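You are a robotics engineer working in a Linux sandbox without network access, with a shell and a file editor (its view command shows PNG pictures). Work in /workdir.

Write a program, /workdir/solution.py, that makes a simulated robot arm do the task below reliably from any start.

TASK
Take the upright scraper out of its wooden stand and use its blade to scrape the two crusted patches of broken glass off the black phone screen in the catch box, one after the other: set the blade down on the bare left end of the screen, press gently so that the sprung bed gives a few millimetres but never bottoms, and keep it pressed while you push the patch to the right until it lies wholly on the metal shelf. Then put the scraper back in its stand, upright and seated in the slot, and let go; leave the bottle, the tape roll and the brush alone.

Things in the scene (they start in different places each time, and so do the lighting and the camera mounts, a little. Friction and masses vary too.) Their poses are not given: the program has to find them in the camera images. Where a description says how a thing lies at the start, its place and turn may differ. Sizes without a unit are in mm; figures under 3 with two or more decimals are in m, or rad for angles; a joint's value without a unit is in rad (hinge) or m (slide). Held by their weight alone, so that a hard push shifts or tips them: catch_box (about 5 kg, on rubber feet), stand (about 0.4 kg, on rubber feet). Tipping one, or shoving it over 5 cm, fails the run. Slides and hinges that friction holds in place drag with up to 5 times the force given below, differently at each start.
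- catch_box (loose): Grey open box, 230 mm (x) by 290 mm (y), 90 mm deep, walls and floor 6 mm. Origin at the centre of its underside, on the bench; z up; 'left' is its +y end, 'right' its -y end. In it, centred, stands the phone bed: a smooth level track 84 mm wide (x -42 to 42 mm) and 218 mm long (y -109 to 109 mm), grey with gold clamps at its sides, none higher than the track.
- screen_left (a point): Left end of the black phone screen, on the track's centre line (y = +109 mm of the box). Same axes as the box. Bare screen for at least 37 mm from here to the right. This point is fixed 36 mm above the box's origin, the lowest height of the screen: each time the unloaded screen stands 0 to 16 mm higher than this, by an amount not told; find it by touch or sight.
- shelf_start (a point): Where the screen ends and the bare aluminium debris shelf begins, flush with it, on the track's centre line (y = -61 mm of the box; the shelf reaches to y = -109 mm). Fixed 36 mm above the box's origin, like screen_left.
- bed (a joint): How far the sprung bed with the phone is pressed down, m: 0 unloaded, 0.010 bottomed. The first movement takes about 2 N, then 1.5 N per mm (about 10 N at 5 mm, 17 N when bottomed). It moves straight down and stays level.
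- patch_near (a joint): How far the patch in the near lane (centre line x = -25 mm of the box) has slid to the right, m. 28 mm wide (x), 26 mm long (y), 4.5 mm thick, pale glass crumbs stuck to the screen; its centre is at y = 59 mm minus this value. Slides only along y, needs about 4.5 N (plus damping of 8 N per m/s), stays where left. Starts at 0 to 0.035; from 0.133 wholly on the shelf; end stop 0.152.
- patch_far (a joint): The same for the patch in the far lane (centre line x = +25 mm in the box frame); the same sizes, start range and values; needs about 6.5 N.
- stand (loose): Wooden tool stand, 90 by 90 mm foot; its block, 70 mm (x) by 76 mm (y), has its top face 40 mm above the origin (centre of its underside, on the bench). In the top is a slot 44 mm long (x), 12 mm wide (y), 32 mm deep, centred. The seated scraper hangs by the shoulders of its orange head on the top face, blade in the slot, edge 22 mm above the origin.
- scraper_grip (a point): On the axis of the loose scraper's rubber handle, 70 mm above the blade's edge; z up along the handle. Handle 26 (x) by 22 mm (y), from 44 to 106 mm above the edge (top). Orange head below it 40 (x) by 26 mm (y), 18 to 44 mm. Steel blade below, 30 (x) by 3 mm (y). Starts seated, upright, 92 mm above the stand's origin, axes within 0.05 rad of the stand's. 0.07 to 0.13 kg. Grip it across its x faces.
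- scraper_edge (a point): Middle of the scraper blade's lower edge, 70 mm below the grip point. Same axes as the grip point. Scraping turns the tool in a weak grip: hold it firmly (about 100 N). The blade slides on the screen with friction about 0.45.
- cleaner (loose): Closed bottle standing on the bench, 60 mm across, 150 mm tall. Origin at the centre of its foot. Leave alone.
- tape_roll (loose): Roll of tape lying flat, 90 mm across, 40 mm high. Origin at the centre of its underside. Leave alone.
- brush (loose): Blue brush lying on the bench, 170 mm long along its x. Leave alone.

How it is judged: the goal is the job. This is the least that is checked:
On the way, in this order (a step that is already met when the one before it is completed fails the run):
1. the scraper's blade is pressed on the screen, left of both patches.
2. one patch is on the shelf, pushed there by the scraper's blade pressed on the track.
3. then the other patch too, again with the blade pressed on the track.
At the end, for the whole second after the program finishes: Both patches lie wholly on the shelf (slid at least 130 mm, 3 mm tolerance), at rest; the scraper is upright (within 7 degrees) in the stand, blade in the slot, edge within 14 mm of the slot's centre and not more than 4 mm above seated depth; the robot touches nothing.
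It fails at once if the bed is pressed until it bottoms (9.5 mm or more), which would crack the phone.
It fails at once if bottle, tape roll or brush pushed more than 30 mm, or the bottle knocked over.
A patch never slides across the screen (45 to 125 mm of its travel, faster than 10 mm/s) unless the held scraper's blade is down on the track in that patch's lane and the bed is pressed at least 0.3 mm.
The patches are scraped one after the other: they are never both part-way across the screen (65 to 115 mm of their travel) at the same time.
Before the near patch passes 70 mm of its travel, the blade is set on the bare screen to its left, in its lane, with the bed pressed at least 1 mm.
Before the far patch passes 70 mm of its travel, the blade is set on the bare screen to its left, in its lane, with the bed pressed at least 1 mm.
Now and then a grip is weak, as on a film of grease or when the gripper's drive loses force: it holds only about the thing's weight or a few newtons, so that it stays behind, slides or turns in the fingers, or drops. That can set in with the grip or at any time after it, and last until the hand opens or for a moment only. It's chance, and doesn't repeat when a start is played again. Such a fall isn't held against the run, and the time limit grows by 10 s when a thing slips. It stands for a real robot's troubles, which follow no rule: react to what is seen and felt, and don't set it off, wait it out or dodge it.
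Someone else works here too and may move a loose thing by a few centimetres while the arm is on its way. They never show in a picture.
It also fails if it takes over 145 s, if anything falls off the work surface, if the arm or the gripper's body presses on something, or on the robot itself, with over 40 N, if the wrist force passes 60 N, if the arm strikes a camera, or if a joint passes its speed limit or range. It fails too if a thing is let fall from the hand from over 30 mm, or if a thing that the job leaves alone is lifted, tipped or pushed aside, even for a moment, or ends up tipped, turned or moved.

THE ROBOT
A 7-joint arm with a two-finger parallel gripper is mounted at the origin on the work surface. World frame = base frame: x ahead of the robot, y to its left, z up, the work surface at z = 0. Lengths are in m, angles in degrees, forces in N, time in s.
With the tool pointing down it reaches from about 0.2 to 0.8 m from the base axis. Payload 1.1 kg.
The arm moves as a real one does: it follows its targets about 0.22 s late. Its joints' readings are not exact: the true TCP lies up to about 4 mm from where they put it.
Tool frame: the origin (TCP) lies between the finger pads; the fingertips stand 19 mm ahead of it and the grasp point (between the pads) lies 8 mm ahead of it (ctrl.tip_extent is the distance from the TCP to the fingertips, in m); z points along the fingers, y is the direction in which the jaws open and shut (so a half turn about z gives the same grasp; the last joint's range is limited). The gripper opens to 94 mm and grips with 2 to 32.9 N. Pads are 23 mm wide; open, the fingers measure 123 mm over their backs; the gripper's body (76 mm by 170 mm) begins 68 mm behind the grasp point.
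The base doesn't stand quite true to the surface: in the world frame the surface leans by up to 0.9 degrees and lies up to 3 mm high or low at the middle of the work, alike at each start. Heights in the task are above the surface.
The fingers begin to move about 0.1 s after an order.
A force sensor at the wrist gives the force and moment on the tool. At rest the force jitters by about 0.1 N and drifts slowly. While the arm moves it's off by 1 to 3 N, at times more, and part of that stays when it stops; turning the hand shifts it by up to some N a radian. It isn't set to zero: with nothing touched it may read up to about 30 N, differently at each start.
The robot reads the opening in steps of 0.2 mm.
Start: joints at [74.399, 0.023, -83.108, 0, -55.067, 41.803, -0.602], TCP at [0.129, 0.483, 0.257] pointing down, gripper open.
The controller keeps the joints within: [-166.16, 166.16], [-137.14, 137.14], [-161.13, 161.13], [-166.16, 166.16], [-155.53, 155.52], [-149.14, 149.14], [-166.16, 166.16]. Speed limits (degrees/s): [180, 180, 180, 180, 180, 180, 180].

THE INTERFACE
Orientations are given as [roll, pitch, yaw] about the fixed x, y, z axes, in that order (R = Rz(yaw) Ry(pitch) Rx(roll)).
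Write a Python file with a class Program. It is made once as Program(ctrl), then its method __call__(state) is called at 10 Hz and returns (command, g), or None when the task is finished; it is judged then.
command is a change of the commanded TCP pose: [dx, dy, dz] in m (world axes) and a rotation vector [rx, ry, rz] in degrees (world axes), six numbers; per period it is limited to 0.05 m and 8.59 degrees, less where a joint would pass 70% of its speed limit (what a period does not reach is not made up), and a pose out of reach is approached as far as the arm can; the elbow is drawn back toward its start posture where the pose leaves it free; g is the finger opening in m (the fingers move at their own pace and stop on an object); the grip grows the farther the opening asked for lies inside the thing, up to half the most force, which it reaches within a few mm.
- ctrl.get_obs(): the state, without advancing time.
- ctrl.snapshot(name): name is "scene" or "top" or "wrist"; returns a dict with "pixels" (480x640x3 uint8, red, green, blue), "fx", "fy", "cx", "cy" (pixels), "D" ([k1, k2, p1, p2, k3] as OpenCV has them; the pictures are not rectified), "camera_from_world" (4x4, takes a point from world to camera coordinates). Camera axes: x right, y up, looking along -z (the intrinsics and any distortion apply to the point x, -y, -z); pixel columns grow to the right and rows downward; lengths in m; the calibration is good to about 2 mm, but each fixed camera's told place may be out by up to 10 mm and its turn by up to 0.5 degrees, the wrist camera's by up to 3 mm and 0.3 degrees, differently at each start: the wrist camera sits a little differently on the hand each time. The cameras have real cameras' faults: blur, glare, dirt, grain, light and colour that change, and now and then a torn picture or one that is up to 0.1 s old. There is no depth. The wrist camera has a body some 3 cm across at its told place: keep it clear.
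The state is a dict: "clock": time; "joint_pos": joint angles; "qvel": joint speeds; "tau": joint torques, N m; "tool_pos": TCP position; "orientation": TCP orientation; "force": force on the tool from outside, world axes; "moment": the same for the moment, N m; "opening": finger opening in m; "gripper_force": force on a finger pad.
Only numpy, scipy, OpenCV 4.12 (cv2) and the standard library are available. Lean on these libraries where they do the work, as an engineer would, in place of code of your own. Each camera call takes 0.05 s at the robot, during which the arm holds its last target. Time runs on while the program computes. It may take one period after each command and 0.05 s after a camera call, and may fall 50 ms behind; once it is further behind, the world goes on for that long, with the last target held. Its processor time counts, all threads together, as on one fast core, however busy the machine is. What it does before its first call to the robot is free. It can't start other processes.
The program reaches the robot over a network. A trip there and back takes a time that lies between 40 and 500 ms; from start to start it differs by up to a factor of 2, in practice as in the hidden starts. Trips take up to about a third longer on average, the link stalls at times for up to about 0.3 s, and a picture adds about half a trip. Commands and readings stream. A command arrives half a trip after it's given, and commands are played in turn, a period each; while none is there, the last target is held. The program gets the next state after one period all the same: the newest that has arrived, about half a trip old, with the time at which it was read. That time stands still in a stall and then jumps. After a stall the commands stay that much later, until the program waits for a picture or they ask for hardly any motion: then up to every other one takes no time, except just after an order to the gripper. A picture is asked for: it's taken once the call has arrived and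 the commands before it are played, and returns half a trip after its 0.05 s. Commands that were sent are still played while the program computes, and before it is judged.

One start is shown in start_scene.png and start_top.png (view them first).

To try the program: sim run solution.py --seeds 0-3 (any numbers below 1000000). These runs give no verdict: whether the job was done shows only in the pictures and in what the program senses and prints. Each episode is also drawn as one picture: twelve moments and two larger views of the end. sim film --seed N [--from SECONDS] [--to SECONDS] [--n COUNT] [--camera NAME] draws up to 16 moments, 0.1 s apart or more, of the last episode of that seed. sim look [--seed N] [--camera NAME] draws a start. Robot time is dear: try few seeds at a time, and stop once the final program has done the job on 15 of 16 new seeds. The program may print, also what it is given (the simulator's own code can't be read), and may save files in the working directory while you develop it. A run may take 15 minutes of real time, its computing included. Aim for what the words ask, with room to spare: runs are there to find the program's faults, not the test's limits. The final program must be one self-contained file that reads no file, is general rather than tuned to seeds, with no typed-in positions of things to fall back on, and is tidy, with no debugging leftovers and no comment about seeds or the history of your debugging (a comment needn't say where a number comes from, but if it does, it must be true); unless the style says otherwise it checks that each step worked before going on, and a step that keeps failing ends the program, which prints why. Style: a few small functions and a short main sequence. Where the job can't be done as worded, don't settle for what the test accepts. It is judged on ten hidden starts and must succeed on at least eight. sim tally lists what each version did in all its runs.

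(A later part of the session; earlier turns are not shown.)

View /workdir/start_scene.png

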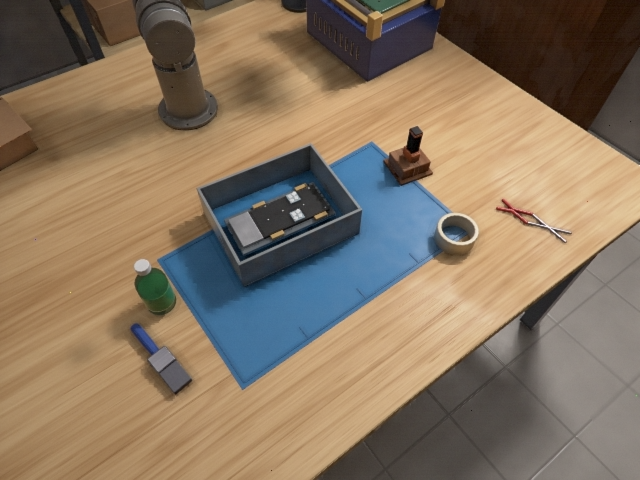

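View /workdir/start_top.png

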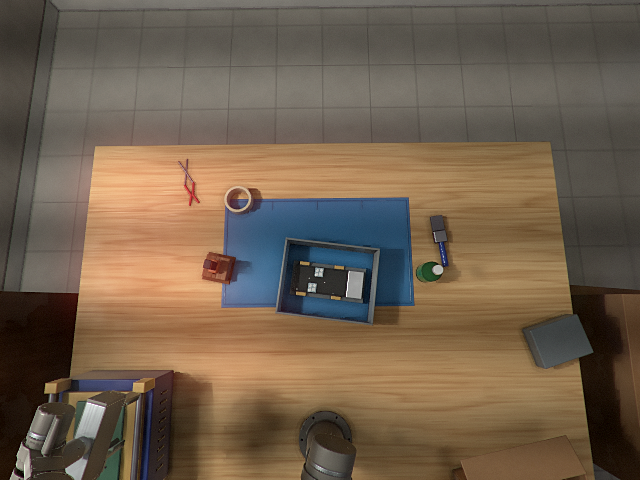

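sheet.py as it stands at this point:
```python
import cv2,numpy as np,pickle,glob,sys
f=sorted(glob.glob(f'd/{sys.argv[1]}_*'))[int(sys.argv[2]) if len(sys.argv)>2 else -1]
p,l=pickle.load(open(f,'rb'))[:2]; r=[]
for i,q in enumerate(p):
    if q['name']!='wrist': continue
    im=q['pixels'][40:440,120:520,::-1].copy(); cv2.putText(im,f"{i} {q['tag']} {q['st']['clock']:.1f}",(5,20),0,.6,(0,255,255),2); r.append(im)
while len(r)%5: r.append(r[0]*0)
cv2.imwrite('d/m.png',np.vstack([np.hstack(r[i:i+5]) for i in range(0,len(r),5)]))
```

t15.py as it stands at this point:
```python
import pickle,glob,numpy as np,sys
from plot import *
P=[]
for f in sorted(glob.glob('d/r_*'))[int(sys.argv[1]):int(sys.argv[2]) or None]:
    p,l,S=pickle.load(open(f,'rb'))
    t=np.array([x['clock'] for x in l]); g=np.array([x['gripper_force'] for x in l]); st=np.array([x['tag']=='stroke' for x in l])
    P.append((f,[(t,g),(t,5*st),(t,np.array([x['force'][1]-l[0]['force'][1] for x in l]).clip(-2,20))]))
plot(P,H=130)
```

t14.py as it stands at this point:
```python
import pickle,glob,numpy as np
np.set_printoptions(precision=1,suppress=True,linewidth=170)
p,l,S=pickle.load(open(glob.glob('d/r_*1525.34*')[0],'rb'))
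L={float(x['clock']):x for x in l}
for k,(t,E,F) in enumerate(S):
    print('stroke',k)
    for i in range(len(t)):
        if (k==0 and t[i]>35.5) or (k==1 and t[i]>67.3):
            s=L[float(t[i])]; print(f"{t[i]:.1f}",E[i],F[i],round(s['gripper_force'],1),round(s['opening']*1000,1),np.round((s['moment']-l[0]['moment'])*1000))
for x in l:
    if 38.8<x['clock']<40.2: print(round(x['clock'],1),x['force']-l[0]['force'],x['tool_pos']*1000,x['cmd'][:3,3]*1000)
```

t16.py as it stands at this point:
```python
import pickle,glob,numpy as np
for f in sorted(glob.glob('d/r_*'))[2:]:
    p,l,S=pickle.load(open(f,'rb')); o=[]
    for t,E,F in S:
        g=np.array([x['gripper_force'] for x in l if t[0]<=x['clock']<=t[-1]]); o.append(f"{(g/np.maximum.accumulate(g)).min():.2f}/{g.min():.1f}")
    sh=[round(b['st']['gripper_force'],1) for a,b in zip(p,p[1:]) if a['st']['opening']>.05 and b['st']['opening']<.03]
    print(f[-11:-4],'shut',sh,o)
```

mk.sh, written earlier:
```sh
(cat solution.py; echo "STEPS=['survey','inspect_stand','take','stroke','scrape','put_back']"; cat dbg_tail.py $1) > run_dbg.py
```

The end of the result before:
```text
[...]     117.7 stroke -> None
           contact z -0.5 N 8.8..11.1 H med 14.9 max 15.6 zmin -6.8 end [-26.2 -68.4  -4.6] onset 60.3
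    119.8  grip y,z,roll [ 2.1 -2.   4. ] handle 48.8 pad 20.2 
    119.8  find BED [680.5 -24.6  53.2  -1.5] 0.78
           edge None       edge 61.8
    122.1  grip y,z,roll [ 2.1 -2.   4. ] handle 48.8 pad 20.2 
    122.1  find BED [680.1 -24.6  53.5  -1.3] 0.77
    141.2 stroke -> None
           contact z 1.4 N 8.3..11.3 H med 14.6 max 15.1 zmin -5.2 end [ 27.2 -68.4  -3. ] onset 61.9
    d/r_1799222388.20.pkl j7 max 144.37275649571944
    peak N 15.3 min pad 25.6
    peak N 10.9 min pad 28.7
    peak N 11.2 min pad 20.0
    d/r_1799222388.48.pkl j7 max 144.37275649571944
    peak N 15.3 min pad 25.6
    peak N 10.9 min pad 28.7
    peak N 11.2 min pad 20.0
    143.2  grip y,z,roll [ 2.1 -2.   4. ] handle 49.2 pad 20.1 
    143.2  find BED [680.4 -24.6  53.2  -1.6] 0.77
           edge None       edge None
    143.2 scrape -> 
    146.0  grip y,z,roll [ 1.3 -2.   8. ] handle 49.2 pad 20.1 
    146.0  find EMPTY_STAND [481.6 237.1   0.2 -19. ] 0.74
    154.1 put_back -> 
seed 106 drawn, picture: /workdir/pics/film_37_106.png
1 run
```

```bash
cd /workdir && sed -n 385,450p solution.py; sed -n 495,575p solution.py; python3 -m pyflakes solution.py 2>&1 | head; awk 'length>100' solution.py; for c in $(grep -oE '\b[A-Z][A-Z_]{3,}\b' solution.py | sort -u); do [ $(grep -ow $c solution.py | wc -l) -lt 2 ] && echo once $c; done
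```

View /workdir/pics/film_38_110.png

```text
        readings = []
        for _ in range(3):
            yield from self.wait(PERIOD)
            readings.append(self.state["force"])
        return np.mean(readings, axis=0)

    def touch_down(self, depth, speed):
        """Sink until something is felt; returns whether it was, within the given depth."""
        zero, top = (yield from self.tare()), self.target[2, 3]
        while self.state["force"][2] - zero[2] < 3:
            if self.tcp[2, 3] < top - depth:
                return False
            lead = self.tcp[2, 3] - self.target[2, 3]
            yield self.step(pose(z=-speed * PERIOD * (lead < 0.008)) @ self.target)
        return True

    def picture(self):
        """A wrist picture, and the TCP's pose at that moment."""
        shot = self.ctrl.snapshot("wrist")
        self.state = self.ctrl.get_obs()
        return View(shot), inv(shot["camera_from_world"]) @ self.tcp_in_camera

    def look(self):
        """Take a wrist picture at rest in free air, and check the held scraper in it."""
        yield from self.wait(0.6)
        view, tcp = self.picture()
        self.target = self.tcp
        view.last_row = view.pixels(apply(tcp, (-0.0115, 0, FINGERTIPS)))[1]    # the hand is below
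        if self.holding:
            slid = self.seated_at - handle_end(view, tcp, self.seated_at)
            grip, has_shifted = see_grip(view, tcp, self.grip, slid)
            self.slipped |= has_shifted or slid > 0.0025
            if self.slipped:
                self.grip = grip
            view.last_row -= 30
        return view

    def shut(self):
        """Grip the scraper where it stands, and note how it sits between the fingers."""
        yield from self.wait(0.2)
        self.fingers = SHUT
        yield from self.wait(0.4)
        self.seated_at = handle_end(*self.picture(), SHOULDERS)
        self.slipped = self.state["gripper_force"] < FULL_GRIP + 3
        # The camera looks along the handle at a slant: a sideways offset shifts its end.
        self.grip = SEATED_GRIP @ pose(y=np.clip(0.48 * (self.seated_at - 0.046), -0.004, 0.004))


# ---------------------------------------------------------------- steps

def locate(robot, model, guess, viewpoint, turn=12, settled=0.012):
    """Look from a viewpoint relative to a thing until it is found where it was expected.

    Returns its pose and the picture; the pose is None if the thing is not to be seen."""
    for _ in range(4):
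        yield from robot.move(guess @ viewpoint)
        view = yield from robot.look()
        found, quality = find(view, model, guess, turn)
        if quality > GOOD_FIT:
            if gap(guess, found)[0] < settled:
                return found, view
            guess = found
    return None, view


def has_moved(robot, model, T):
    yield from robot.move(pose(z=0.085) @ hand, pose(z=0.012) @ hand, speed=0.2)
    if not (yield from has_moved(robot, FULL_STAND, stand)):
        robot.fingers = AROUND_HANDLE
        yield from robot.wait(0.6)
        if (yield from robot.touch_down(depth=0.026, speed=0.006)):
            stand = pose(z=robot.tcp[2, 3] - hand[2, 3]) @ stand
            yield from robot.shut()
        if not robot.grip_is_sound:
            robot.fingers = AROUND_HANDLE
            yield from robot.wait(0.3)
            yield from robot.move(pose(z=0.012) @ robot.tcp)
            robot.fingers = OPEN
            yield from robot.wait(0.7)
    yield from robot.move(pose(z=0.09) @ hand, stand @ OVER_STAND, speed=0.2)
    yield from robot.look()
    return stand


def steepest_lean(y):
    """How far the scraper may lean back at y before the fingers come near the box's rim."""
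    to_wall, to_rim, room = 0.139 - y, 0.059, 0.015
    lean = np.arccos(room / np.hypot(to_wall, to_rim)) - np.arctan2(to_rim, to_wall)
    return min(np.degrees(lean), 39)


def stroke(robot, bed, lane, start):
    """Press the blade on the screen and push toward the shelf under force control.

    Returns None at the end of the lane, or the reason for stopping short."""
    hand = pose(roll=-steepest_lean(start)) @ inv(SEATED_GRIP)
    hand[:3, 3] -= (hand @ robot.grip)[:3, 3]       # the hand's pose relative to the edge
    y, z = start, 0.009
    yield from robot.move(bed @ pose(lane, y, z) @ hand, speed=0.15)
    if (yield from has_moved(robot, BED, bed)):
        return "the box was moved"
    zero = yield from robot.tare()
    unseen = deque(maxlen=8)    # height changes that the late readings do not show yet
    screen, speed, firmest = None, 0.0, 0.0
    while robot.grip_is_sound:
        _, push, press = (robot.state["force"] - zero) @ bed[:3, :3]
        edge = (inv(bed) @ robot.tcp @ robot.grip)[:3, 3]
        if edge[1] < STROKE_END:
            return None
        if press > MOST_PRESS or push > MOST_PUSH:
            return f"too much force ({press:.0f} N down, {push:.0f} N along)"
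        if z < -0.025 or y < STROKE_END - 0.04:
            return "the blade does not follow"

        # A slip shows as a fall in the pads' force, or as a drift in the felt screen height.
        firmest = max(firmest, robot.state["gripper_force"])
        robot.slipped = robot.state["gripper_force"] < 0.85 * firmest
        felt = edge[2] + max(press - BED_PRELOAD, 0) / BED_STIFFNESS
        if y == start and (screen is None or press < 0.8):
            screen = felt if press > 1.5 else None
        elif not -0.003 < felt - screen < 0.0017:
            robot.slipped = True
        else:
            screen += np.clip(felt - screen, -0.003 * speed, 0.003 * speed)
        if robot.slipped:
            break

        # A harder push calls for a harder press, to keep the load along the scraper.
        wanted = max(np.interp(start - y, (0.006, 0.016), (6.5, 8)), min(5.5 + 0.28 * push, 9.2))
        unseen.append(0.2 * ((press - wanted) / BED_STIFFNESS - sum(unseen)))
        z += unseen[-1]
        # The hand's height wanders in step with its travel while sticking joints break loose,
        # as at the start: go slowly there, and whenever the press is off.
        speed = min(np.interp(start - y, (0.009, 0.027), (0.0035, 0.014)),
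                    np.interp(press - wanted, (1.5, 3.5), (0.014, 0.004)),
                    0.003 + 0.7 * (edge[1] - STROKE_END)) * (press > 3.5)
        y -= speed * PERIOD
        yield robot.step(bed @ pose(lane, y, z) @ hand)
    return "the scraper slipped"


def scrape(robot, bed, unswept):
    """Clear the lanes in turn, striking each from unswept once the blade has run its length.

    Returns the bed's pose, and False if a new grip is needed to finish."""
    for _ in range(6):
        bed, view = yield from locate(robot, BED, bed, OVER_BED, settled=0.03)
once TM_CCOEFF_NORMED
once WARP_INVERSE_MAP
```

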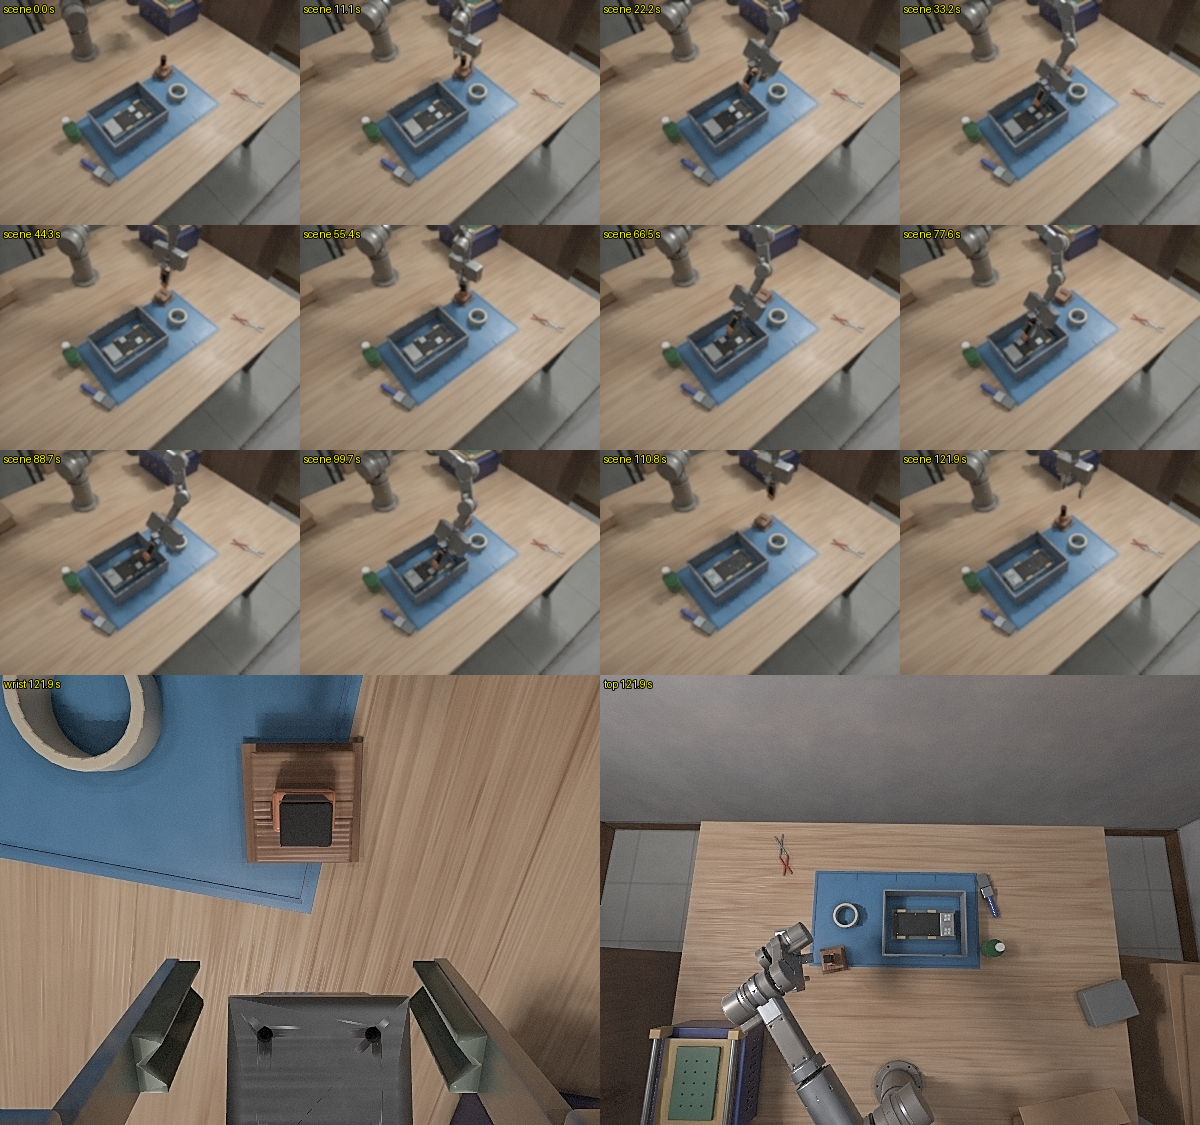

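```bash
cd /workdir && md5sum solution.py && sh mk.sh && sim run run_dbg.py --seeds 200-203 > d/b1.txt; grep -vE 'find |grip y' d/b1.txt
```

```text
0cabdaadf6d436ac0721b6ec954ba746  solution.py
seed 200: ran (87.65 s, 2.48 s of it while the program computed)
  peaks (forces smoothed over 0.04 s; joint_speed as a share of its limit): {'wrist_N': 19.07, 'joint_speed': 0.31}
  printed:
    19.4 take -> (np.float64(-0.3), np.float64(47.8))
           edge 40.3       edge 53.8
    45.7 stroke -> None
           contact z 2.3 N 8.3..11.3 H med 14.7 max 15.3 zmin -4.4 end [-25.  -68.9  -2.3] onset 40.9
           edge None       edge 53.3
    69.3 stroke -> None
           contact z 4.1 N 7.9..11.3 H med 14.6 max 15.0 zmin -2.5 end [ 26.8 -68.3  -0.2] onset 53.1
           edge None       edge None
    71.4 scrape -> 
    84.0 put_back -> 
    done: both patches are on the shelf and the scraper is in its stand
    d/r_1799222681.51.pkl j7 max 131.72215241921612
seed 201: ran (137.82 s, 4.58 s of it while the program computed)
  peaks (forces smoothed over 0.04 s; joint_speed as a share of its limit): {'wrist_N': 24.15, 'joint_speed': 0.29}
  printed:
    19.1 take -> (np.float64(-1.8), np.float64(41.2))
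           edge 71.8       edge 44.3
    33.6 stroke -> the scraper slipped
           contact z -2.1 N 8.4..12.2 H med 7.2 max 8.0 zmin -7.1 end [-25.   74.3  -7. ] onset 77.6
    stroke stopped short: the scraper slipped
           edge 71.8       edge 44.3
    35.0 scrape -> 
    47.1 put_back -> 
    no sound grip on the scraper: taking it anew
    59.8 take -> (np.float64(-1.9), np.float64(40.8))
    no sound grip on the scraper: taking it anew
    71.6 take -> (np.float64(-1.6), np.float64(40.8))
           edge 72.2       edge 44.3
    96.7 stroke -> None
           contact z 1.9 N 7.4..11.3 H med 14.4 max 15.1 zmin -4.1 end [-23.6 -68.3  -2.4] onset 72.7
           edge None       edge 44.3
    120.5 stroke -> None
           contact z 3.1 N 8.3..11.0 H med 14.4 max 14.9 zmin -2.9 end [ 25.5 -68.4  -1.4] onset 45.1
           edge None       edge None
    122.5 scrape -> 
    134.3 put_back -> 
    done: both patches are on the shelf and the scraper is in its stand
    d/r_1799222857.25.pkl j7 max 125.05903578280906
seed 202: ran (85.73 s, 2.5 s of it while the program computed)
  peaks (forces smoothed over 0.04 s; joint_speed as a share of its limit): {'wrist_N': 23.87, 'joint_speed': 0.3}
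  printed:
    19.5 take -> (np.float64(-1.9), np.float64(47.2))
           edge 59.3       edge 51.8
    44.6 stroke -> None
           contact z 1.6 N 8.1..10.9 H med 14.3 max 14.9 zmin -4.2 end [-23.6 -68.3  -2.6] onset 59.8
           edge None       edge 51.8
    68.6 stroke -> None
           contact z 2.6 N 8.2..10.9 H med 14.5 max 15.1 zmin -3.3 end [ 26.4 -68.6  -1.7] onset 52.2
           edge None       edge None
    70.6 scrape -> 
    82.1 put_back -> 
    done: both patches are on the shelf and the scraper is in its stand
    d/r_1799222697.40.pkl j7 max 124.24967498945188
seed 203: ran (85.15 s, 3.19 s of it while the program computed)
  peaks (forces smoothed over 0.04 s; joint_speed as a share of its limit): {'wrist_N': 15.97, 'joint_speed': 0.3}; upsets: ['catch_box was moved 23 mm at 22.8 s']
  printed:
    17.7 take -> (np.float64(-0.2), np.float64(45.8))
           edge 42.3       edge 64.8
    23.5 stroke -> the box was moved
    stroke stopped short: the box was moved
           edge 41.8       edge 63.8
    46.1 stroke -> None
           contact z 4.8 N 7.7..10.3 H med 13.0 max 13.5 zmin -0.8 end [-25.7 -68.2   0.5] onset 42.7
           edge None       edge 64.3
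    68.1 stroke -> None
           contact z 5.5 N 8.4..10.4 H med 11.5 max 12.0 zmin -0.3 end [ 26.7 -68.4   1.3] onset 65.2
           edge None       edge None
    70.1 scrape -> 
    81.8 put_back -> 
    done: both patches are on the shelf and the scraper is in its stand
    d/r_1799222680.22.pkl j7 max 127.70516308567726
seed 200 drawn, picture: /workdir/pics/film_42_200.png
seed 201 drawn, picture: /workdir/pics/film_42_201.png
seed 202 drawn, picture: /workdir/pics/film_42_202.png
seed 203 drawn, picture: /workdir/pics/film_42_203.png
4 run
```

```bash
cd /workdir && awk '/^seed 201:/,/^seed 202:/' d/b1.txt; python3 sheet.py r -1; python3 t15.py -1 0; cat > t14.py <<'E'
import pickle,glob,numpy as np,sys
np.set_printoptions(precision=1,suppress=True,linewidth=170)
p,l,S=pickle.load(open(glob.glob(f'd/r_*{sys.argv[1]}*')[0],'rb'))
L={float(x['clock']):x for x in l}
t,E,F=S[int(sys.argv[2])]
for i in range(len(t)):
    if float(sys.argv[3])<t[i]<float(sys.argv[4]):
        s=L[float(t[i])]; print(f"{t[i]:.1f}",E[i],F[i],round(s['gripper_force'],1),round(s['opening']*1000,1),np.round((s['moment']-l[0]['moment'])*1000))
E
python3 t14.py 2857.25 0 25 40
```

View /workdir/d/m.png

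View /workdir/d/m2.png

```text
seed 201: ran (137.82 s, 4.58 s of it while the program computed)
  peaks (forces smoothed over 0.04 s; joint_speed as a share of its limit): {'wrist_N': 24.15, 'joint_speed': 0.29}
  printed:
    6.2  find FULL_STAND [413.5 251.2  -2.6   1.4] 0.65
    8.3  find FULL_STAND [413.8 251.1  -2.6   1.4] 0.61
    8.3  find SCRAPER [415.4 255.3  20.4   2.3] 0.65
    11.0  find FULL_STAND [415.4 250.8   2.1   2. ] 0.62
    19.1  grip y,z,roll [-1. -2.  0.] handle 40.2 pad 16.5 
    19.1 take -> (np.float64(-1.8), np.float64(41.2))
    22.3  grip y,z,roll [-1. -2.  0.] handle 40.2 pad 16.5 
    22.3  find BED [584.1 -93.5  37.9   2.3] 0.81
           edge 71.8       edge 44.3
    25.0  grip y,z,roll [-2.  0. -2.] handle 40.8 pad 16.5 
    25.0  find BED [584.7 -94.3  38.4   2.2] 0.79
    33.6 stroke -> the scraper slipped
           contact z -2.1 N 8.4..12.2 H med 7.2 max 8.0 zmin -7.1 end [-25.   74.3  -7. ] onset 77.6
    stroke stopped short: the scraper slipped
    35.0  grip y,z,roll [-0.9 -2.   3. ] handle 42.2 pad 16.5 
    35.0  find BED [584.3 -93.8  37.6   2.2] 0.81
           edge 71.8       edge 44.3
    35.0 scrape -> 
    38.4  grip y,z,roll [-0.9 -2.   3. ] handle 42.2 pad 16.5 
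    38.4  find EMPTY_STAND [413.7 251.3  -2.5   1.6] 0.68
    47.1 put_back -> 
    48.2  find FULL_STAND [413.7 251.6  -3.2   1.7] 0.62
    48.2  find SCRAPER [417.  253.5  18.3   0.9] 0.67
    no sound grip on the scraper: taking it anew
    50.9  find FULL_STAND [415.  251.6  -1.2   1.8] 0.61
    59.8 take -> (np.float64(-1.9), np.float64(40.8))
    61.3  find FULL_STAND [413.9 251.5  -1.8   1.8] 0.59
    61.3  find SCRAPER [419.2 253.6  21.   -3.7] 0.66
    no sound grip on the scraper: taking it anew
    64.0  find FULL_STAND [414.8 251.3   0.2   2.6] 0.62
    71.6  grip y,z,roll [-1. -2.  0.] handle 40.2 pad 25.5 
    71.6 take -> (np.float64(-1.6), np.float64(40.8))
    74.9  grip y,z,roll [-2.  0.  0.] handle 40.8 pad 25.5 
    74.9  find BED [584.2 -93.8  37.4   2.3] 0.8
           edge 72.2       edge 44.3
    77.5  grip y,z,roll [-2.  0. -2.] handle 40.8 pad 25.5 
    77.5  find BED [584.7 -94.4  38.2   2.2] 0.79
    96.7 stroke -> None
           contact z 1.9 N 7.4..11.3 H med 14.4 max 15.1 zmin -4.1 end [-23.6 -68.3  -2.4] onset 72.7
    98.7  grip y,z,roll [-2.  0.  1.] handle 40.8 pad 20.5 
    98.7  find BED [584.3 -93.9  37.4   2.3] 0.8
           edge None       edge 44.3
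    101.3  grip y,z,roll [-2.  0. -2.] handle 40.8 pad 20.5 
    101.3  find BED [584.5 -94.2  37.8   2.3] 0.78
    120.5 stroke -> None
           contact z 3.1 N 8.3..11.0 H med 14.4 max 14.9 zmin -2.9 end [ 25.5 -68.4  -1.4] onset 45.1
    122.5  grip y,z,roll [-2.  0.  1.] handle 40.8 pad 20.3 
    122.5  find BED [584.3 -94.   37.2   2.2] 0.8
           edge None       edge None
    122.5 scrape -> 
    125.8  grip y,z,roll [-2.  0.  1.] handle 40.8 pad 20.2 
    125.8  find EMPTY_STAND [413.6 250.9  -3.    1.8] 0.69
    134.3 put_back -> 
    135.4  find FULL_STAND [413.7 250.7  -3.6   1.7] 0.63
    135.4  find SCRAPER [413.9 252.4  18.    0.7] 0.66
    done: both patches are on the shelf and the scraper is in its stand
    d/r_1799222857.25.pkl j7 max 125.05903578280906
seed 202: ran (85.73 s, 2.5 s of it while the program computed)
26.1 [-24.6  80.9   9. ] [ 0.  -0.1  0. ] 16.5 25.9 [591.  72. -80.]
26.2 [-24.6  80.8   9. ] [ 0.1 -0.1  0. ] 16.5 25.9 [591.  70. -84.]
26.3 [-24.6  80.8   9. ] [-0.1 -0.   0. ] 16.5 25.9 [597.  72. -84.]
26.4 [-24.6  80.8   9. ] [ 0.1 -0.1 -0. ] 16.5 25.9 [596.  70. -80.]
26.5 [-24.6  80.8   9. ] [-0.   0.1  0. ] 16.5 25.9 [584.  75. -84.]
26.6 [-24.6  80.8   9. ] [0. 0. 0.] 16.5 25.9 [598.  74. -83.]
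26.7 [-24.6  80.8   9. ] [-0.   0.   0.2] 16.5 25.9 [590.  76. -81.]
26.7 [-24.6  80.8   9. ] [0.1 0.  0. ] 16.5 25.9 [593.  76. -82.]
26.9 [-24.4  80.9   9. ] [ 0.3  0.1 -0.1] 16.5 25.9 [603.  60. -66.]
27.0 [-24.3  81.    8.9] [ 0.  -0.1  0. ] 16.5 25.9 [593.  74. -81.]
27.1 [-24.2  81.    8.9] [-0.  -0.1  0.2] 16.5 25.9 [594.  80. -77.]
27.2 [-24.7  80.9   8.3] [0.2 0.2 0.1] 16.5 25.9 [588.  87. -87.]
27.3 [-24.7  80.8   8. ] [ 0.1 -0.1  0.1] 16.5 25.9 [594.  70. -82.]
27.4 [-24.6  80.9   8. ] [-0.  -0.   0.2] 16.5 25.9 [598.  76. -83.]
27.5 [-24.6  80.9   7.9] [ 0.1 -0.1  0. ] 16.5 25.9 [591.  74. -80.]
27.6 [-24.6  80.9   7.4] [ 0.2 -0.3  0. ] 16.5 25.9 [590.  80. -76.]
27.7 [-24.9  80.8   6.4] [-0.1 -0.2 -0.3] 16.5 25.9 [600.  77. -77.]
27.8 [-25.1  80.7   5.8] [-0.  -0.1  0.2] 16.5 25.9 [594.  77. -76.]
27.9 [-25.1  80.7   5.3] [0.1 0.  0. ] 16.5 25.9 [597.  70. -78.]
27.9 [-25.1  80.7   5.2] [ 0.1 -0.2  0. ] 16.5 25.9 [595.  75. -77.]
28.1 [-25.6  80.6   4.2] [-0.1  0.   0.3] 16.5 25.9 [596.  77. -84.]
28.2 [-25.9  80.5   3.8] [ 0.1 -0.1  0.2] 16.5 25.9 [595.  74. -82.]
28.3 [-25.8  80.5   3.4] [ 0.1 -0.  -0. ] 16.5 25.9 [596.  73. -83.]
28.4 [-25.8  80.4   3.1] [-0.  0.  0.] 16.5 25.9 [605.  74. -82.]
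28.5 [-25.7  80.1   3. ] [ 0.  0. -0.] 16.5 25.9 [597.  71. -79.]
28.6 [-25.7  80.1   2.7] [ 0.1 -0.1  0.1] 16.5 25.9 [602.  67. -76.]
28.7 [-25.8  80.1   2.4] [0.1 0.  0.1] 16.5 25.9 [597.  73. -79.]
28.8 [-25.8  80.1   2.1] [0.1 0.1 0.1] 16.5 25.9 [597.  69. -83.]
28.9 [-25.8  80.1   1.9] [ 0.1 -0.1  0.3] 16.5 25.9 [577.  62. -81.]
29.0 [-25.8  80.1   1.7] [-0.2  0.1  0.9] 16.5 25.9 [536.  65. -84.]
29.1 [-25.8  80.1   1.5] [0.2 0.1 0.9] 16.5 25.9 [534.  74. -84.]
29.1 [-25.8  80.1   1.3] [0. 0. 1.] 16.5 25.9 [531.  73. -78.]
29.3 [-25.3  80.4   0.6] [-0.  -0.   0.5] 16.6 25.9 [535.  60. -73.]
29.4 [-25.5  80.4   0.1] [-0.1  0.   0.6] 16.6 25.9 [538.  59. -80.]
29.5 [-25.6  80.4  -0.4] [ 0.1 -0.2  0.5] 16.6 25.9 [540.  76. -80.]
29.6 [-25.5  80.4  -0.7] [0.1 0.2 0.6] 16.6 25.9 [538.  72. -85.]
29.7 [-25.4  80.5  -0.9] [0.1 0.2 0.7] 16.6 25.9 [548.  68. -84.]
29.8 [-25.3  80.5  -1.1] [-0.   0.   0.8] 16.6 25.9 [541.  68. -81.]
29.8 [-25.3  80.5  -1.3] [ 0.1 -0.1  0.4] 16.6 25.9 [541.  70. -85.]
29.9 [-25.3  80.5  -1.5] [ 0.1 -0.2  0.6] 16.6 25.9 [540.  70. -79.]
30.1 [-25.3  80.6  -2. ] [ 0.1 -0.2  1. ] 16.6 25.9 [494.  54. -76.]
30.2 [-25.3  80.6  -2.1] [-0.2 -0.1  2.3] 16.6 25.9 [392.  78. -93.]
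30.3 [-25.3  80.6  -2.2] [-0.   0.   2.8] 16.6 25.9 [ 308.   83. -105.]
30.4 [-25.3  80.6  -2.3] [-0.2 -0.2  3.3] 16.7 25.9 [ 264.   97. -103.]
30.5 [-25.2  80.6  -2.7] [-0.5 -0.2  3.7] 16.9 25.9 [ 235.  123. -131.]
30.5 [-25.   80.4  -3. ] [-0.4 -0.1  3.5] 17.0 25.9 [ 270.   79. -105.]
30.6 [-25.   80.3  -3.7] [-0.3  1.2  4.1] 17.4 25.9 [ 367.   87. -111.]
30.7 [-25.   80.3  -3.8] [-0.2  1.4  4.2] 17.5 25.9 [ 372.   92. -115.]
30.9 [-25.   80.3  -4.1] [0.  1.5 4.5] 17.7 25.9 [380.  71. -90.]
31.0 [-25.   80.3  -4.3] [0.  1.7 4.5] 17.8 25.9 [384.  51. -86.]
31.1 [-25.   80.3  -4.4] [-0.   1.8  4.6] 17.8 25.9 [395.  39. -72.]
31.1 [-25.   80.3  -4.4] [0.1 1.9 4.8] 17.9 25.9 [391.  22. -56.]
31.3 [-25.   80.3  -4.6] [0.3 2.1 5.1] 18.0 25.9 [394.  -3. -42.]
31.4 [-25.   80.3  -4.7] [0.5 2.  5.1] 18.0 25.9 [393. -29. -27.]
31.5 [-25.1  80.3  -4.9] [0.6 2.2 5.2] 18.2 25.9 [405. -53.  -5.]
31.6 [-25.1  80.3  -5. ] [0.6 2.4 5.3] 18.2 25.9 [408. -76.   7.]
31.6 [-25.1  80.3  -5.2] [0.9 2.5 5.7] 18.3 25.9 [411. -99.  34.]
31.8 [-25.1  79.9  -5.5] [-0.   4.1  5.1] 18.8 25.9 [717.  31. -42.]
31.8 [-25.1  79.5  -5.7] [0.1 4.9 5.8] 19.2 25.9 [705.   3. -34.]
32.0 [-25.1  78.9  -5.8] [0.2 5.2 6.5] 19.6 25.9 [696.  -4. -29.]
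32.1 [-25.1  78.6  -5.9] [0.3 5.3 6.9] 19.8 25.9 [682.   1. -26.]
32.2 [-25.1  78.4  -6. ] [0.3 5.5 7.2] 20.0 25.9 [665.  -5. -23.]
32.3 [-25.1  78.1  -6.1] [0.1 5.8 7.8] 20.2 25.9 [661.  -4. -22.]
32.4 [-25.1  78.   -6.2] [0.4 6.  7.9] 20.3 25.9 [662.  -8. -27.]
32.5 [-25.1  77.6  -6.3] [0.6 6.1 8.4] 20.6 25.9 [634.  -7. -29.]
32.6 [-25.1  77.4  -6.5] [0.5 6.3 8.9] 20.8 25.9 [629. -19. -18.]
32.6 [-25.1  77.2  -6.5] [0.5 6.5 9.2] 20.9 25.9 [609. -24. -17.]
32.8 [-25.1  77.   -6.6] [0.1 6.7 9.3] 21.1 25.9 [600.  42. -62.]
32.9 [-25.1  76.7  -6.7] [0.2 7.1 9.8] 21.3 25.9 [582. -13. -32.]
33.0 [-25.   76.4  -6.9] [ 0.   7.1 10.2] 21.5 25.9 [554.  29. -60.]
33.1 [-25.1  76.1  -6.9] [ 0.1  7.4 10.5] 21.7 25.9 [543.  16. -45.]
33.1 [-25.  76.  -7.] [ 0.1  7.3 10.6] 21.8 25.9 [536.  12. -41.]
33.2 [-25.   75.7  -7. ] [ 0.3  7.5 10.9] 21.9 25.9 [510.  -6. -42.]
33.4 [-25.   75.3  -7.1] [ 0.3  7.7 11.4] 22.1 25.9 [499. -22. -25.]
33.5 [-25.   74.6  -7. ] [-0.   7.7 11.9] 22.3 25.9 [470.  43. -76.]
33.6 [-25.   74.3  -7. ] [ 0.1  8.  12.2] 22.4 25.9 [458.  15. -48.]
```

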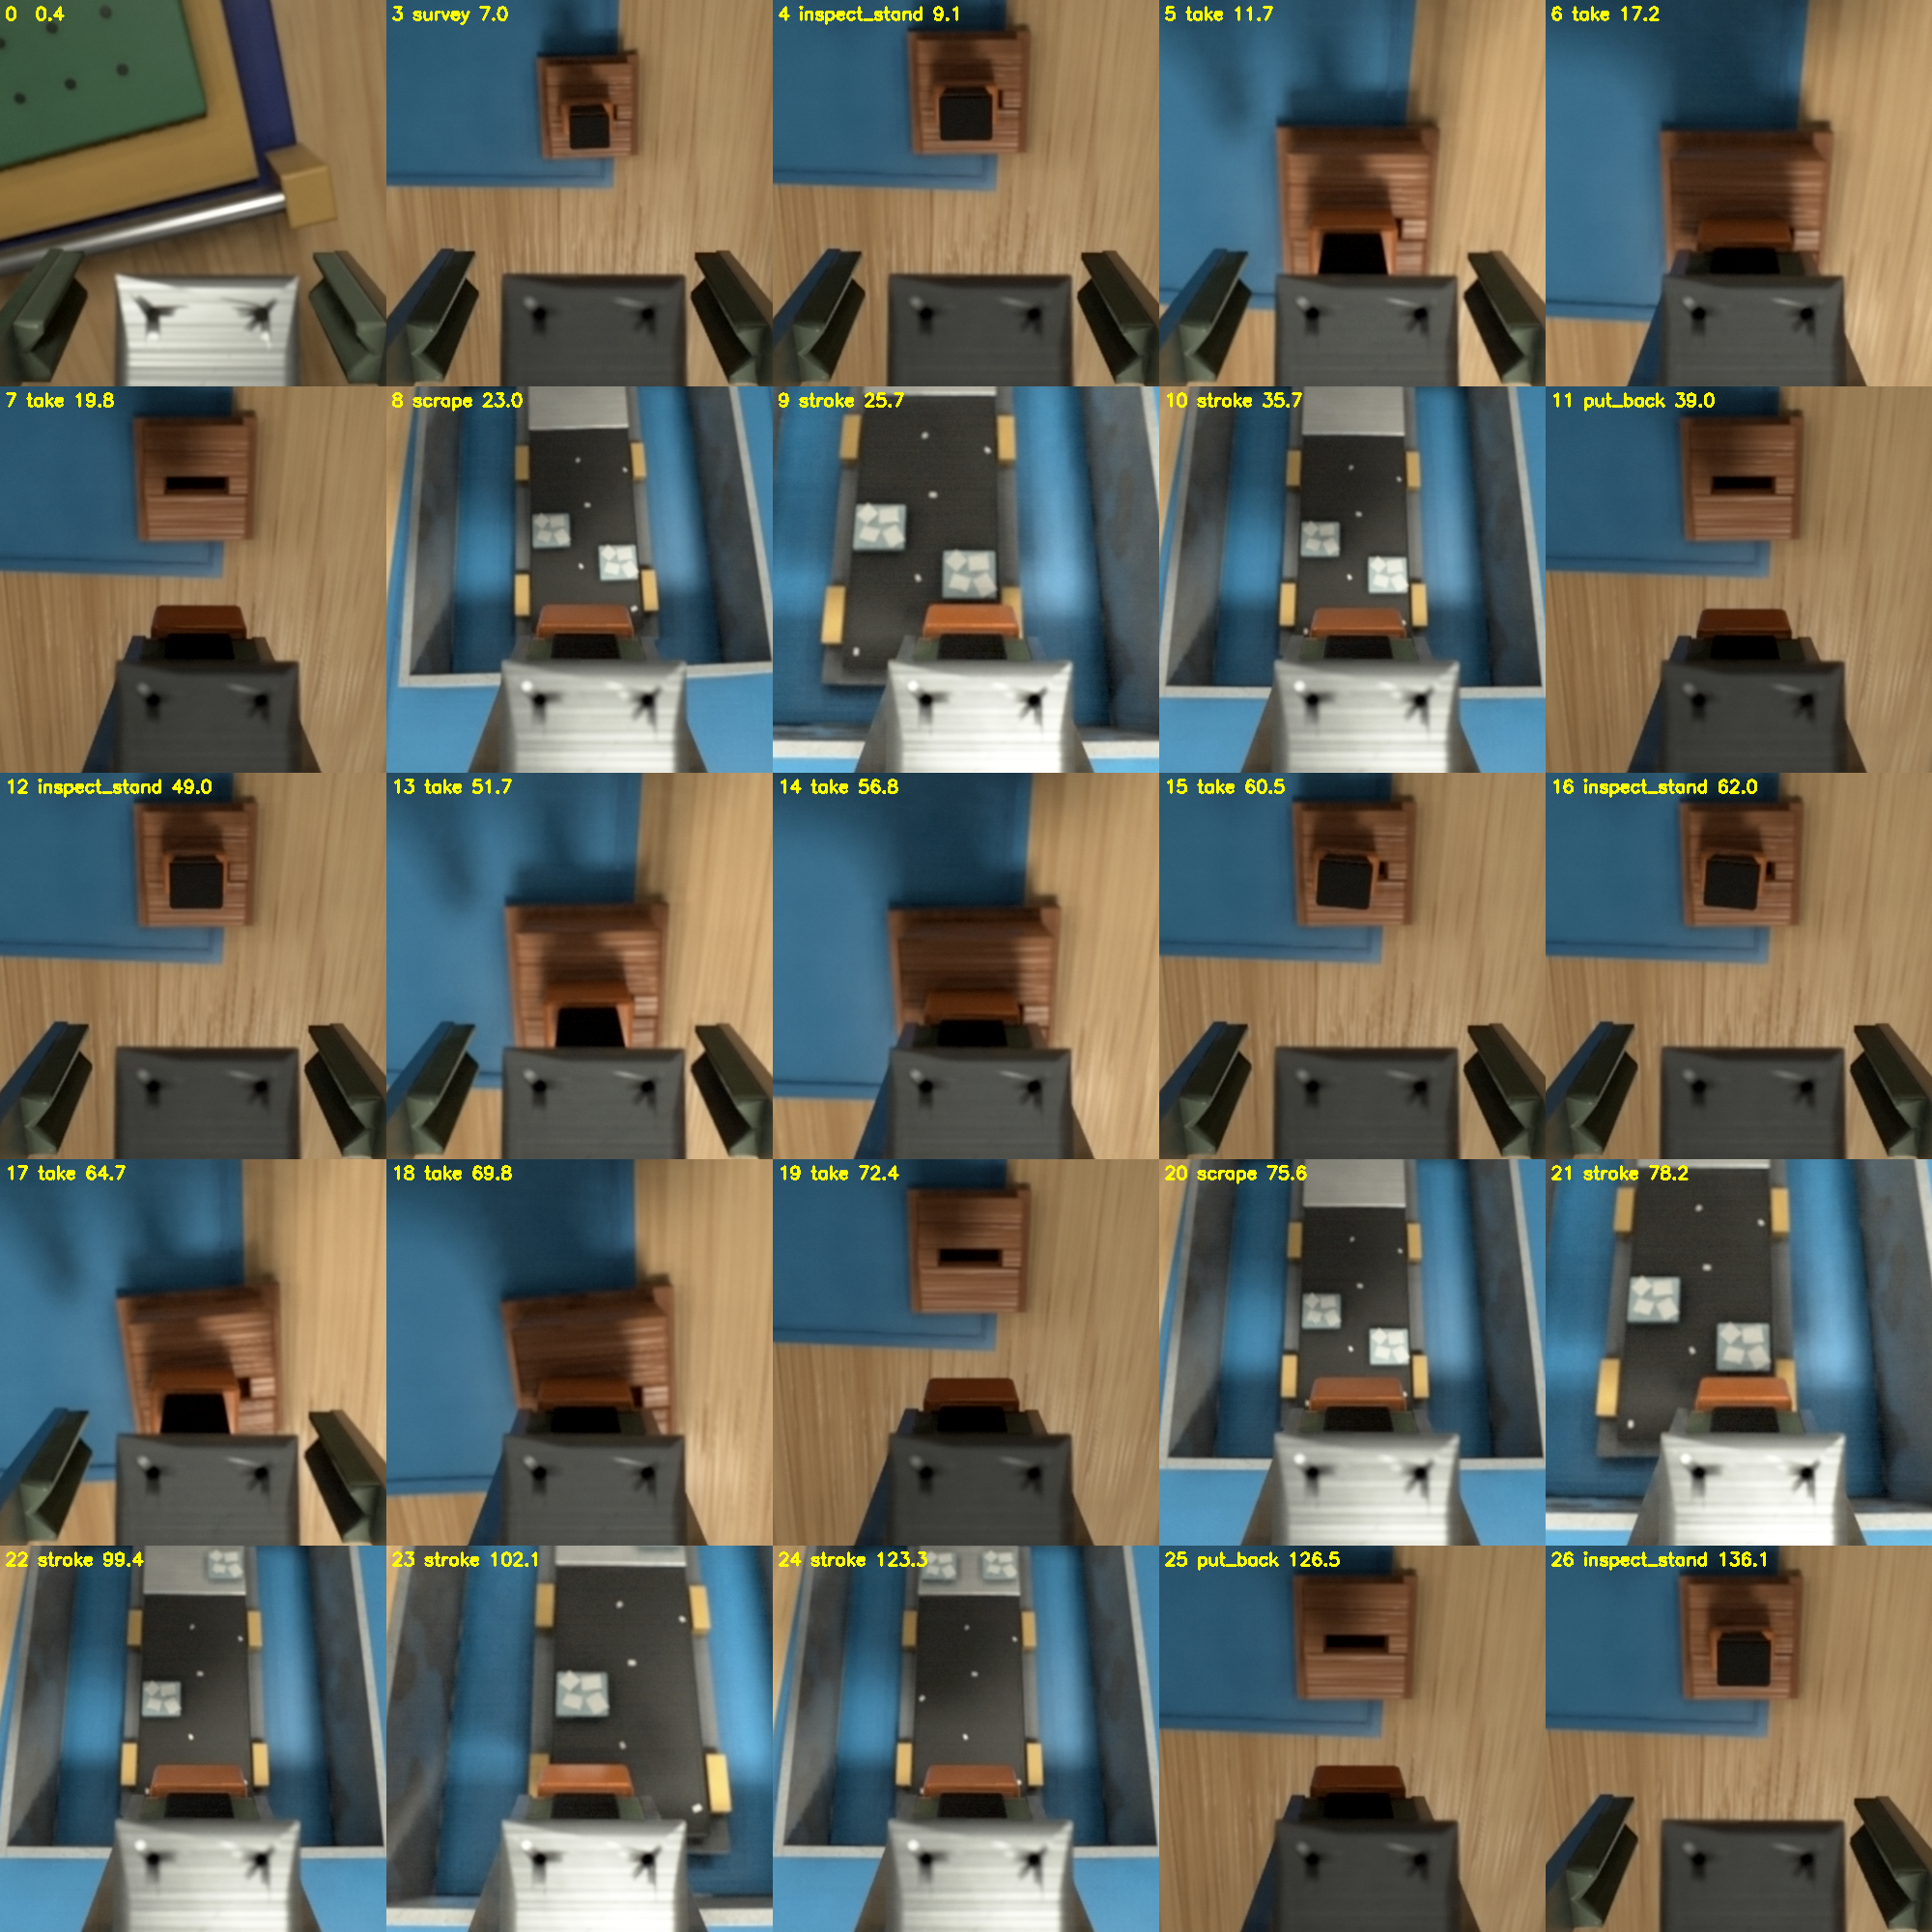

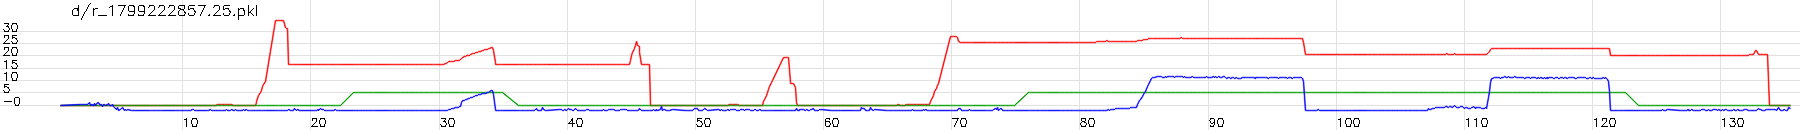

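```bash
cd /workdir && cat > t17.py <<'E'
import pickle,glob,numpy as np,sys
np.set_printoptions(precision=1,suppress=True,linewidth=170)
p,l,S=pickle.load(open(glob.glob(f'd/r_*{sys.argv[1]}*')[0],'rb'))
a,b=map(float,sys.argv[2:4]); L=[x for x in l if a<x['clock']<b]
for x in L: print(f"{x['clock']:.1f}",x['tool_pos']*1000,x['force']-L[0]['force'],round(x['gripper_force'],1),round(x['opening']*1000,1))
print()
E
python3 t17.py 2857.25 54.5 58.2;  python3 t17.py 2857.25 67.8 71; python3 t17.py 2343.21 57 61; python3 t16.py | tail -8
```

```text
54.5 [417.1 253.6  87.8] [0. 0. 0.] 0.0 27.9
54.6 [417.1 253.6  87.2] [0.2 0.4 0. ] 0.0 27.9
54.7 [417.1 253.6  86.6] [0.2 0.5 0.1] 0.0 27.9
54.8 [417.1 253.6  86.1] [ 0.2  0.  -0.3] 0.0 27.9
54.9 [417.1 253.6  85.3] [ 0.1  0.3 -0.2] 0.0 27.9
55.0 [417.1 253.6  84.8] [ 0.1  0.5 -0.3] 0.0 27.9
55.1 [417.1 253.6  84. ] [ 0.1  0.  -0.4] 0.0 27.9
55.2 [417.1 253.6  83.4] [-0.1  0.2 -0. ] 0.0 27.9
55.3 [417.1 253.6  83.2] [-0.4 -0.2  2.5] 1.3 27.9
55.4 [417.2 253.6  83.1] [-0.9 -0.3  3.9] 2.1 27.9
55.5 [417.2 253.7  83. ] [-2.2 -1.   8. ] 4.0 27.9
55.6 [417.2 253.7  83. ] [-2.5 -1.1  9.7] 4.9 27.9
55.7 [417.2 253.7  83. ] [-3.1 -1.3 12.3] 6.2 27.9
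55.8 [417.2 253.7  82.9] [-3.9 -1.8 15.2] 7.6 27.9
55.9 [417.2 253.7  82.9] [-4.9 -2.3 18.1] 9.0 27.9
56.0 [417.2 253.7  82.9] [-5.  -2.3 19.8] 9.9 27.9
56.9 [417.5 254.   82.9] [-6.2 -2.7 22.9] 19.4 26.1
57.0 [417.5 254.   82.9] [-6.2 -2.7 22.8] 19.4 26.1
57.1 [417.5 254.   82.9] [-6.3 -2.8 22.7] 19.4 26.1
57.2 [417.5 254.   82.9] [-6.3 -2.9 22.8] 19.4 26.1
57.3 [417.5 254.   82.9] [-6.2 -2.7 22.7] 19.4 26.1
57.4 [417.8 254.1  82.9] [-3.4 -4.1 19.5] 9.2 27.5
57.4 [418.  254.2  82.9] [-3.  -4.4 18.6] 8.8 27.7
57.6 [418.  254.2  82.9] [-2.8 -4.4 18.2] 8.6 27.9
57.7 [418.  254.2  82.9] [-2.5 -4.4 18. ] 8.6 27.9
57.8 [417.9 254.1  82.9] [ 1.  -2.1 14.7] 7.1 27.9
57.9 [415.6 253.1  83.2] [-0.3  1.   2.1] 1.1 37.6
58.0 [414.5 252.4  84.7] [ 0.3  0.  -0.6] 0.0 53.5
58.1 [415.5 253.1  88.5] [-0.2  0.   0.3] 0.0 73.6
58.1 [416.1 253.4  90.2] [-0.1  0.7 -0.6] 0.0 83.2

67.9 [419.1 253.9  86. ] [0. 0. 0.] 0.3 27.9
68.0 [419.  253.9  85.4] [-0.3  0.2 -0.4] 0.2 27.9
68.1 [419.  253.9  84.7] [-0.4 -0.2 -0.3] 0.2 27.9
68.2 [419.  253.9  84.1] [-0.5 -0.  -0.5] 0.2 27.9
68.3 [419.  253.9  83.6] [-0.3 -0.1 -0.5] 0.2 27.9
68.3 [419.1 253.9  83.4] [-0.9 -0.4  2.3] 1.5 27.9
68.4 [419.2 254.   83.3] [-1.2 -1.1  4. ] 2.4 27.9
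68.5 [419.3 254.   83.2] [-2.  -1.5  7. ] 3.8 27.9
68.7 [419.3 254.   83.1] [-3.1 -2.2 10.3] 5.5 27.9
68.8 [419.3 254.1  83.1] [-3.7 -2.5 12.6] 6.6 27.9
68.9 [419.4 254.1  83. ] [-4.6 -2.8 15.3] 7.9 27.9
69.0 [419.4 254.1  83. ] [-5.1 -2.9 16.8] 8.6 27.9
69.9 [420.3 254.4  83. ] [-5.  -3.4 18.2] 27.8 25.9
70.0 [420.3 254.4  83. ] [-5.  -3.2 18.1] 27.8 25.9
70.1 [420.3 254.4  83. ] [-5.  -3.2 18.1] 27.8 25.9
70.2 [420.3 254.4  83. ] [-5.  -3.2 18.1] 27.8 25.9
70.3 [420.3 254.4  83. ] [-5.1 -3.2 18.2] 27.8 25.9
70.4 [420.3 254.4  83. ] [-5.1 -3.2 18.2] 27.8 25.9
70.5 [420.3 254.3  83. ] [-2.5 -1.9 15.9] 27.5 25.9
70.6 [419.9 254.2  83.2] [0.7 0.8 2.1] 25.8 25.9
70.6 [415.6 251.7  85.1] [-2.6  0.8 -4.2] 25.4 25.9
70.8 [416.1 252.  101.7] [-1.4 -0.7 -3. ] 25.5 25.9
70.8 [416.9 252.4 107.6] [-1.1  0.  -2.5] 25.5 25.9
71.0 [419.1 253.7 137. ] [-1.2 -0.3 -2.5] 25.5 25.9

57.0 [414.8 241.4  88.5] [0. 0. 0.] 0.0 27.9
57.1 [414.8 241.4  88. ] [ 0.1 -0.1 -0.4] 0.0 27.9
57.2 [414.8 241.4  87.4] [ 0.  -0.1 -0.4] 0.0 27.9
57.3 [414.8 241.4  87. ] [-0.  -0.2 -0.3] 0.0 27.9
57.4 [414.8 241.4  86.3] [ 0.1 -0.2 -0.3] 0.0 27.9
57.5 [414.8 241.4  85.7] [-0.1 -0.2 -0. ] 0.0 27.9
57.6 [414.8 241.4  85.1] [ 0.1 -0.3 -0.2] 0.0 27.9
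57.7 [414.8 241.4  84.5] [ 0.2 -0.1 -0.2] 0.0 27.9
57.8 [414.8 241.4  84.2] [ 0.1 -0.2 -0.5] 0.0 27.9
57.9 [414.8 241.4  83.3] [-0.3 -0.   0.4] 0.4 27.9
58.0 [414.9 241.5  83.2] [-0.7 -0.4  3.3] 1.7 27.9
58.1 [414.9 241.5  83.1] [-1.8 -1.1  6.6] 3.3 27.9
58.2 [415.  241.5  83. ] [-2.8 -1.5  9.7] 4.9 27.9
58.3 [415.  241.5  83. ] [-3.1 -1.6 11.2] 5.7 27.9
58.5 [415.  241.5  82.9] [-3.9 -1.9 14.5] 7.3 27.9
58.5 [415.  241.5  82.9] [-4.7 -2.3 17. ] 8.5 27.9
58.6 [415.  241.5  82.9] [-4.8 -2.4 17.9] 8.9 27.9
59.3 [415.2 241.7  83. ] [-6.5 -1.5 20.4] 20.1 25.9
59.4 [415.2 241.7  83. ] [-6.6 -1.4 20.4] 20.1 25.9
59.5 [415.2 241.7  83. ] [-6.4 -1.5 20.5] 20.1 25.9
59.6 [415.2 241.7  83. ] [-6.4 -1.5 20.5] 20.1 25.9
59.7 [415.2 241.7  83. ] [-6.5 -1.4 20.4] 20.1 25.9
59.8 [415.1 241.7  83. ] [-5.1 -0.8 19.3] 19.9 25.9
59.9 [413.3 240.6  83.8] [ 0.2 -0.1 -2.8] 17.3 25.9
60.0 [410.9 239.2  92.5] [ 0.1 -0.3 -2.6] 17.3 25.9
60.1 [412.9 240.3 107.4] [ 0.3 -0.  -2.3] 17.4 25.9
60.2 [414.4 241.2 124. ] [ 0.7 -0.8 -1.1] 17.4 25.9
60.3 [415.1 241.6 141.3] [-0.1  0.1 -1. ] 17.4 25.9
60.4 [415.5 241.8 156. ] [-0.5 -0.1 -1.2] 17.4 25.9
60.5 [416.1 244.3 165.3] [-0.4 -1.1 -0.9] 17.4 25.9
60.6 [414.3 255.3 176.5] [-1.4 -0.3 -1.2] 17.4 25.9
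60.7 [411.2 268.6 183.1] [-0.4  0.4 -2. ] 17.4 25.9
60.8 [406.3 282.9 185.5] [-0.1 -0.4 -1. ] 17.4 25.9
60.9 [404.1 289.2 186.2] [ 0.4  0.1 -1.2] 17.4 25.9
61.0 [402.5 293.9 186.8] [-0.  -0.1 -1.7] 17.4 25.9

1525.34 shut [34.0, 27.2] ['0.43/13.4', '0.36/9.0']
2343.21 shut [33.6, 20.1] ['0.43/13.7', '1.00/17.4', '0.99/18.8']
2388.20 shut [10.0, 28.7, 27.8, 32.2] ['0.46/12.6', '0.98/28.7', '0.99/20.0']
2388.48 shut [10.0, 28.7, 27.8, 32.2] ['0.46/12.6', '0.98/28.7', '0.99/20.0']
2680.22 shut [25.4] ['1.00/24.0', '0.95/23.9', '0.98/19.1']
2681.51 shut [29.9] ['0.95/27.6', '0.99/19.6']
2697.40 shut [25.1] ['0.99/22.6', '0.99/19.5']
2857.25 shut [34.6, 19.4, 27.8] ['1.00/16.5', '0.99/25.5', '1.00/20.5']
```

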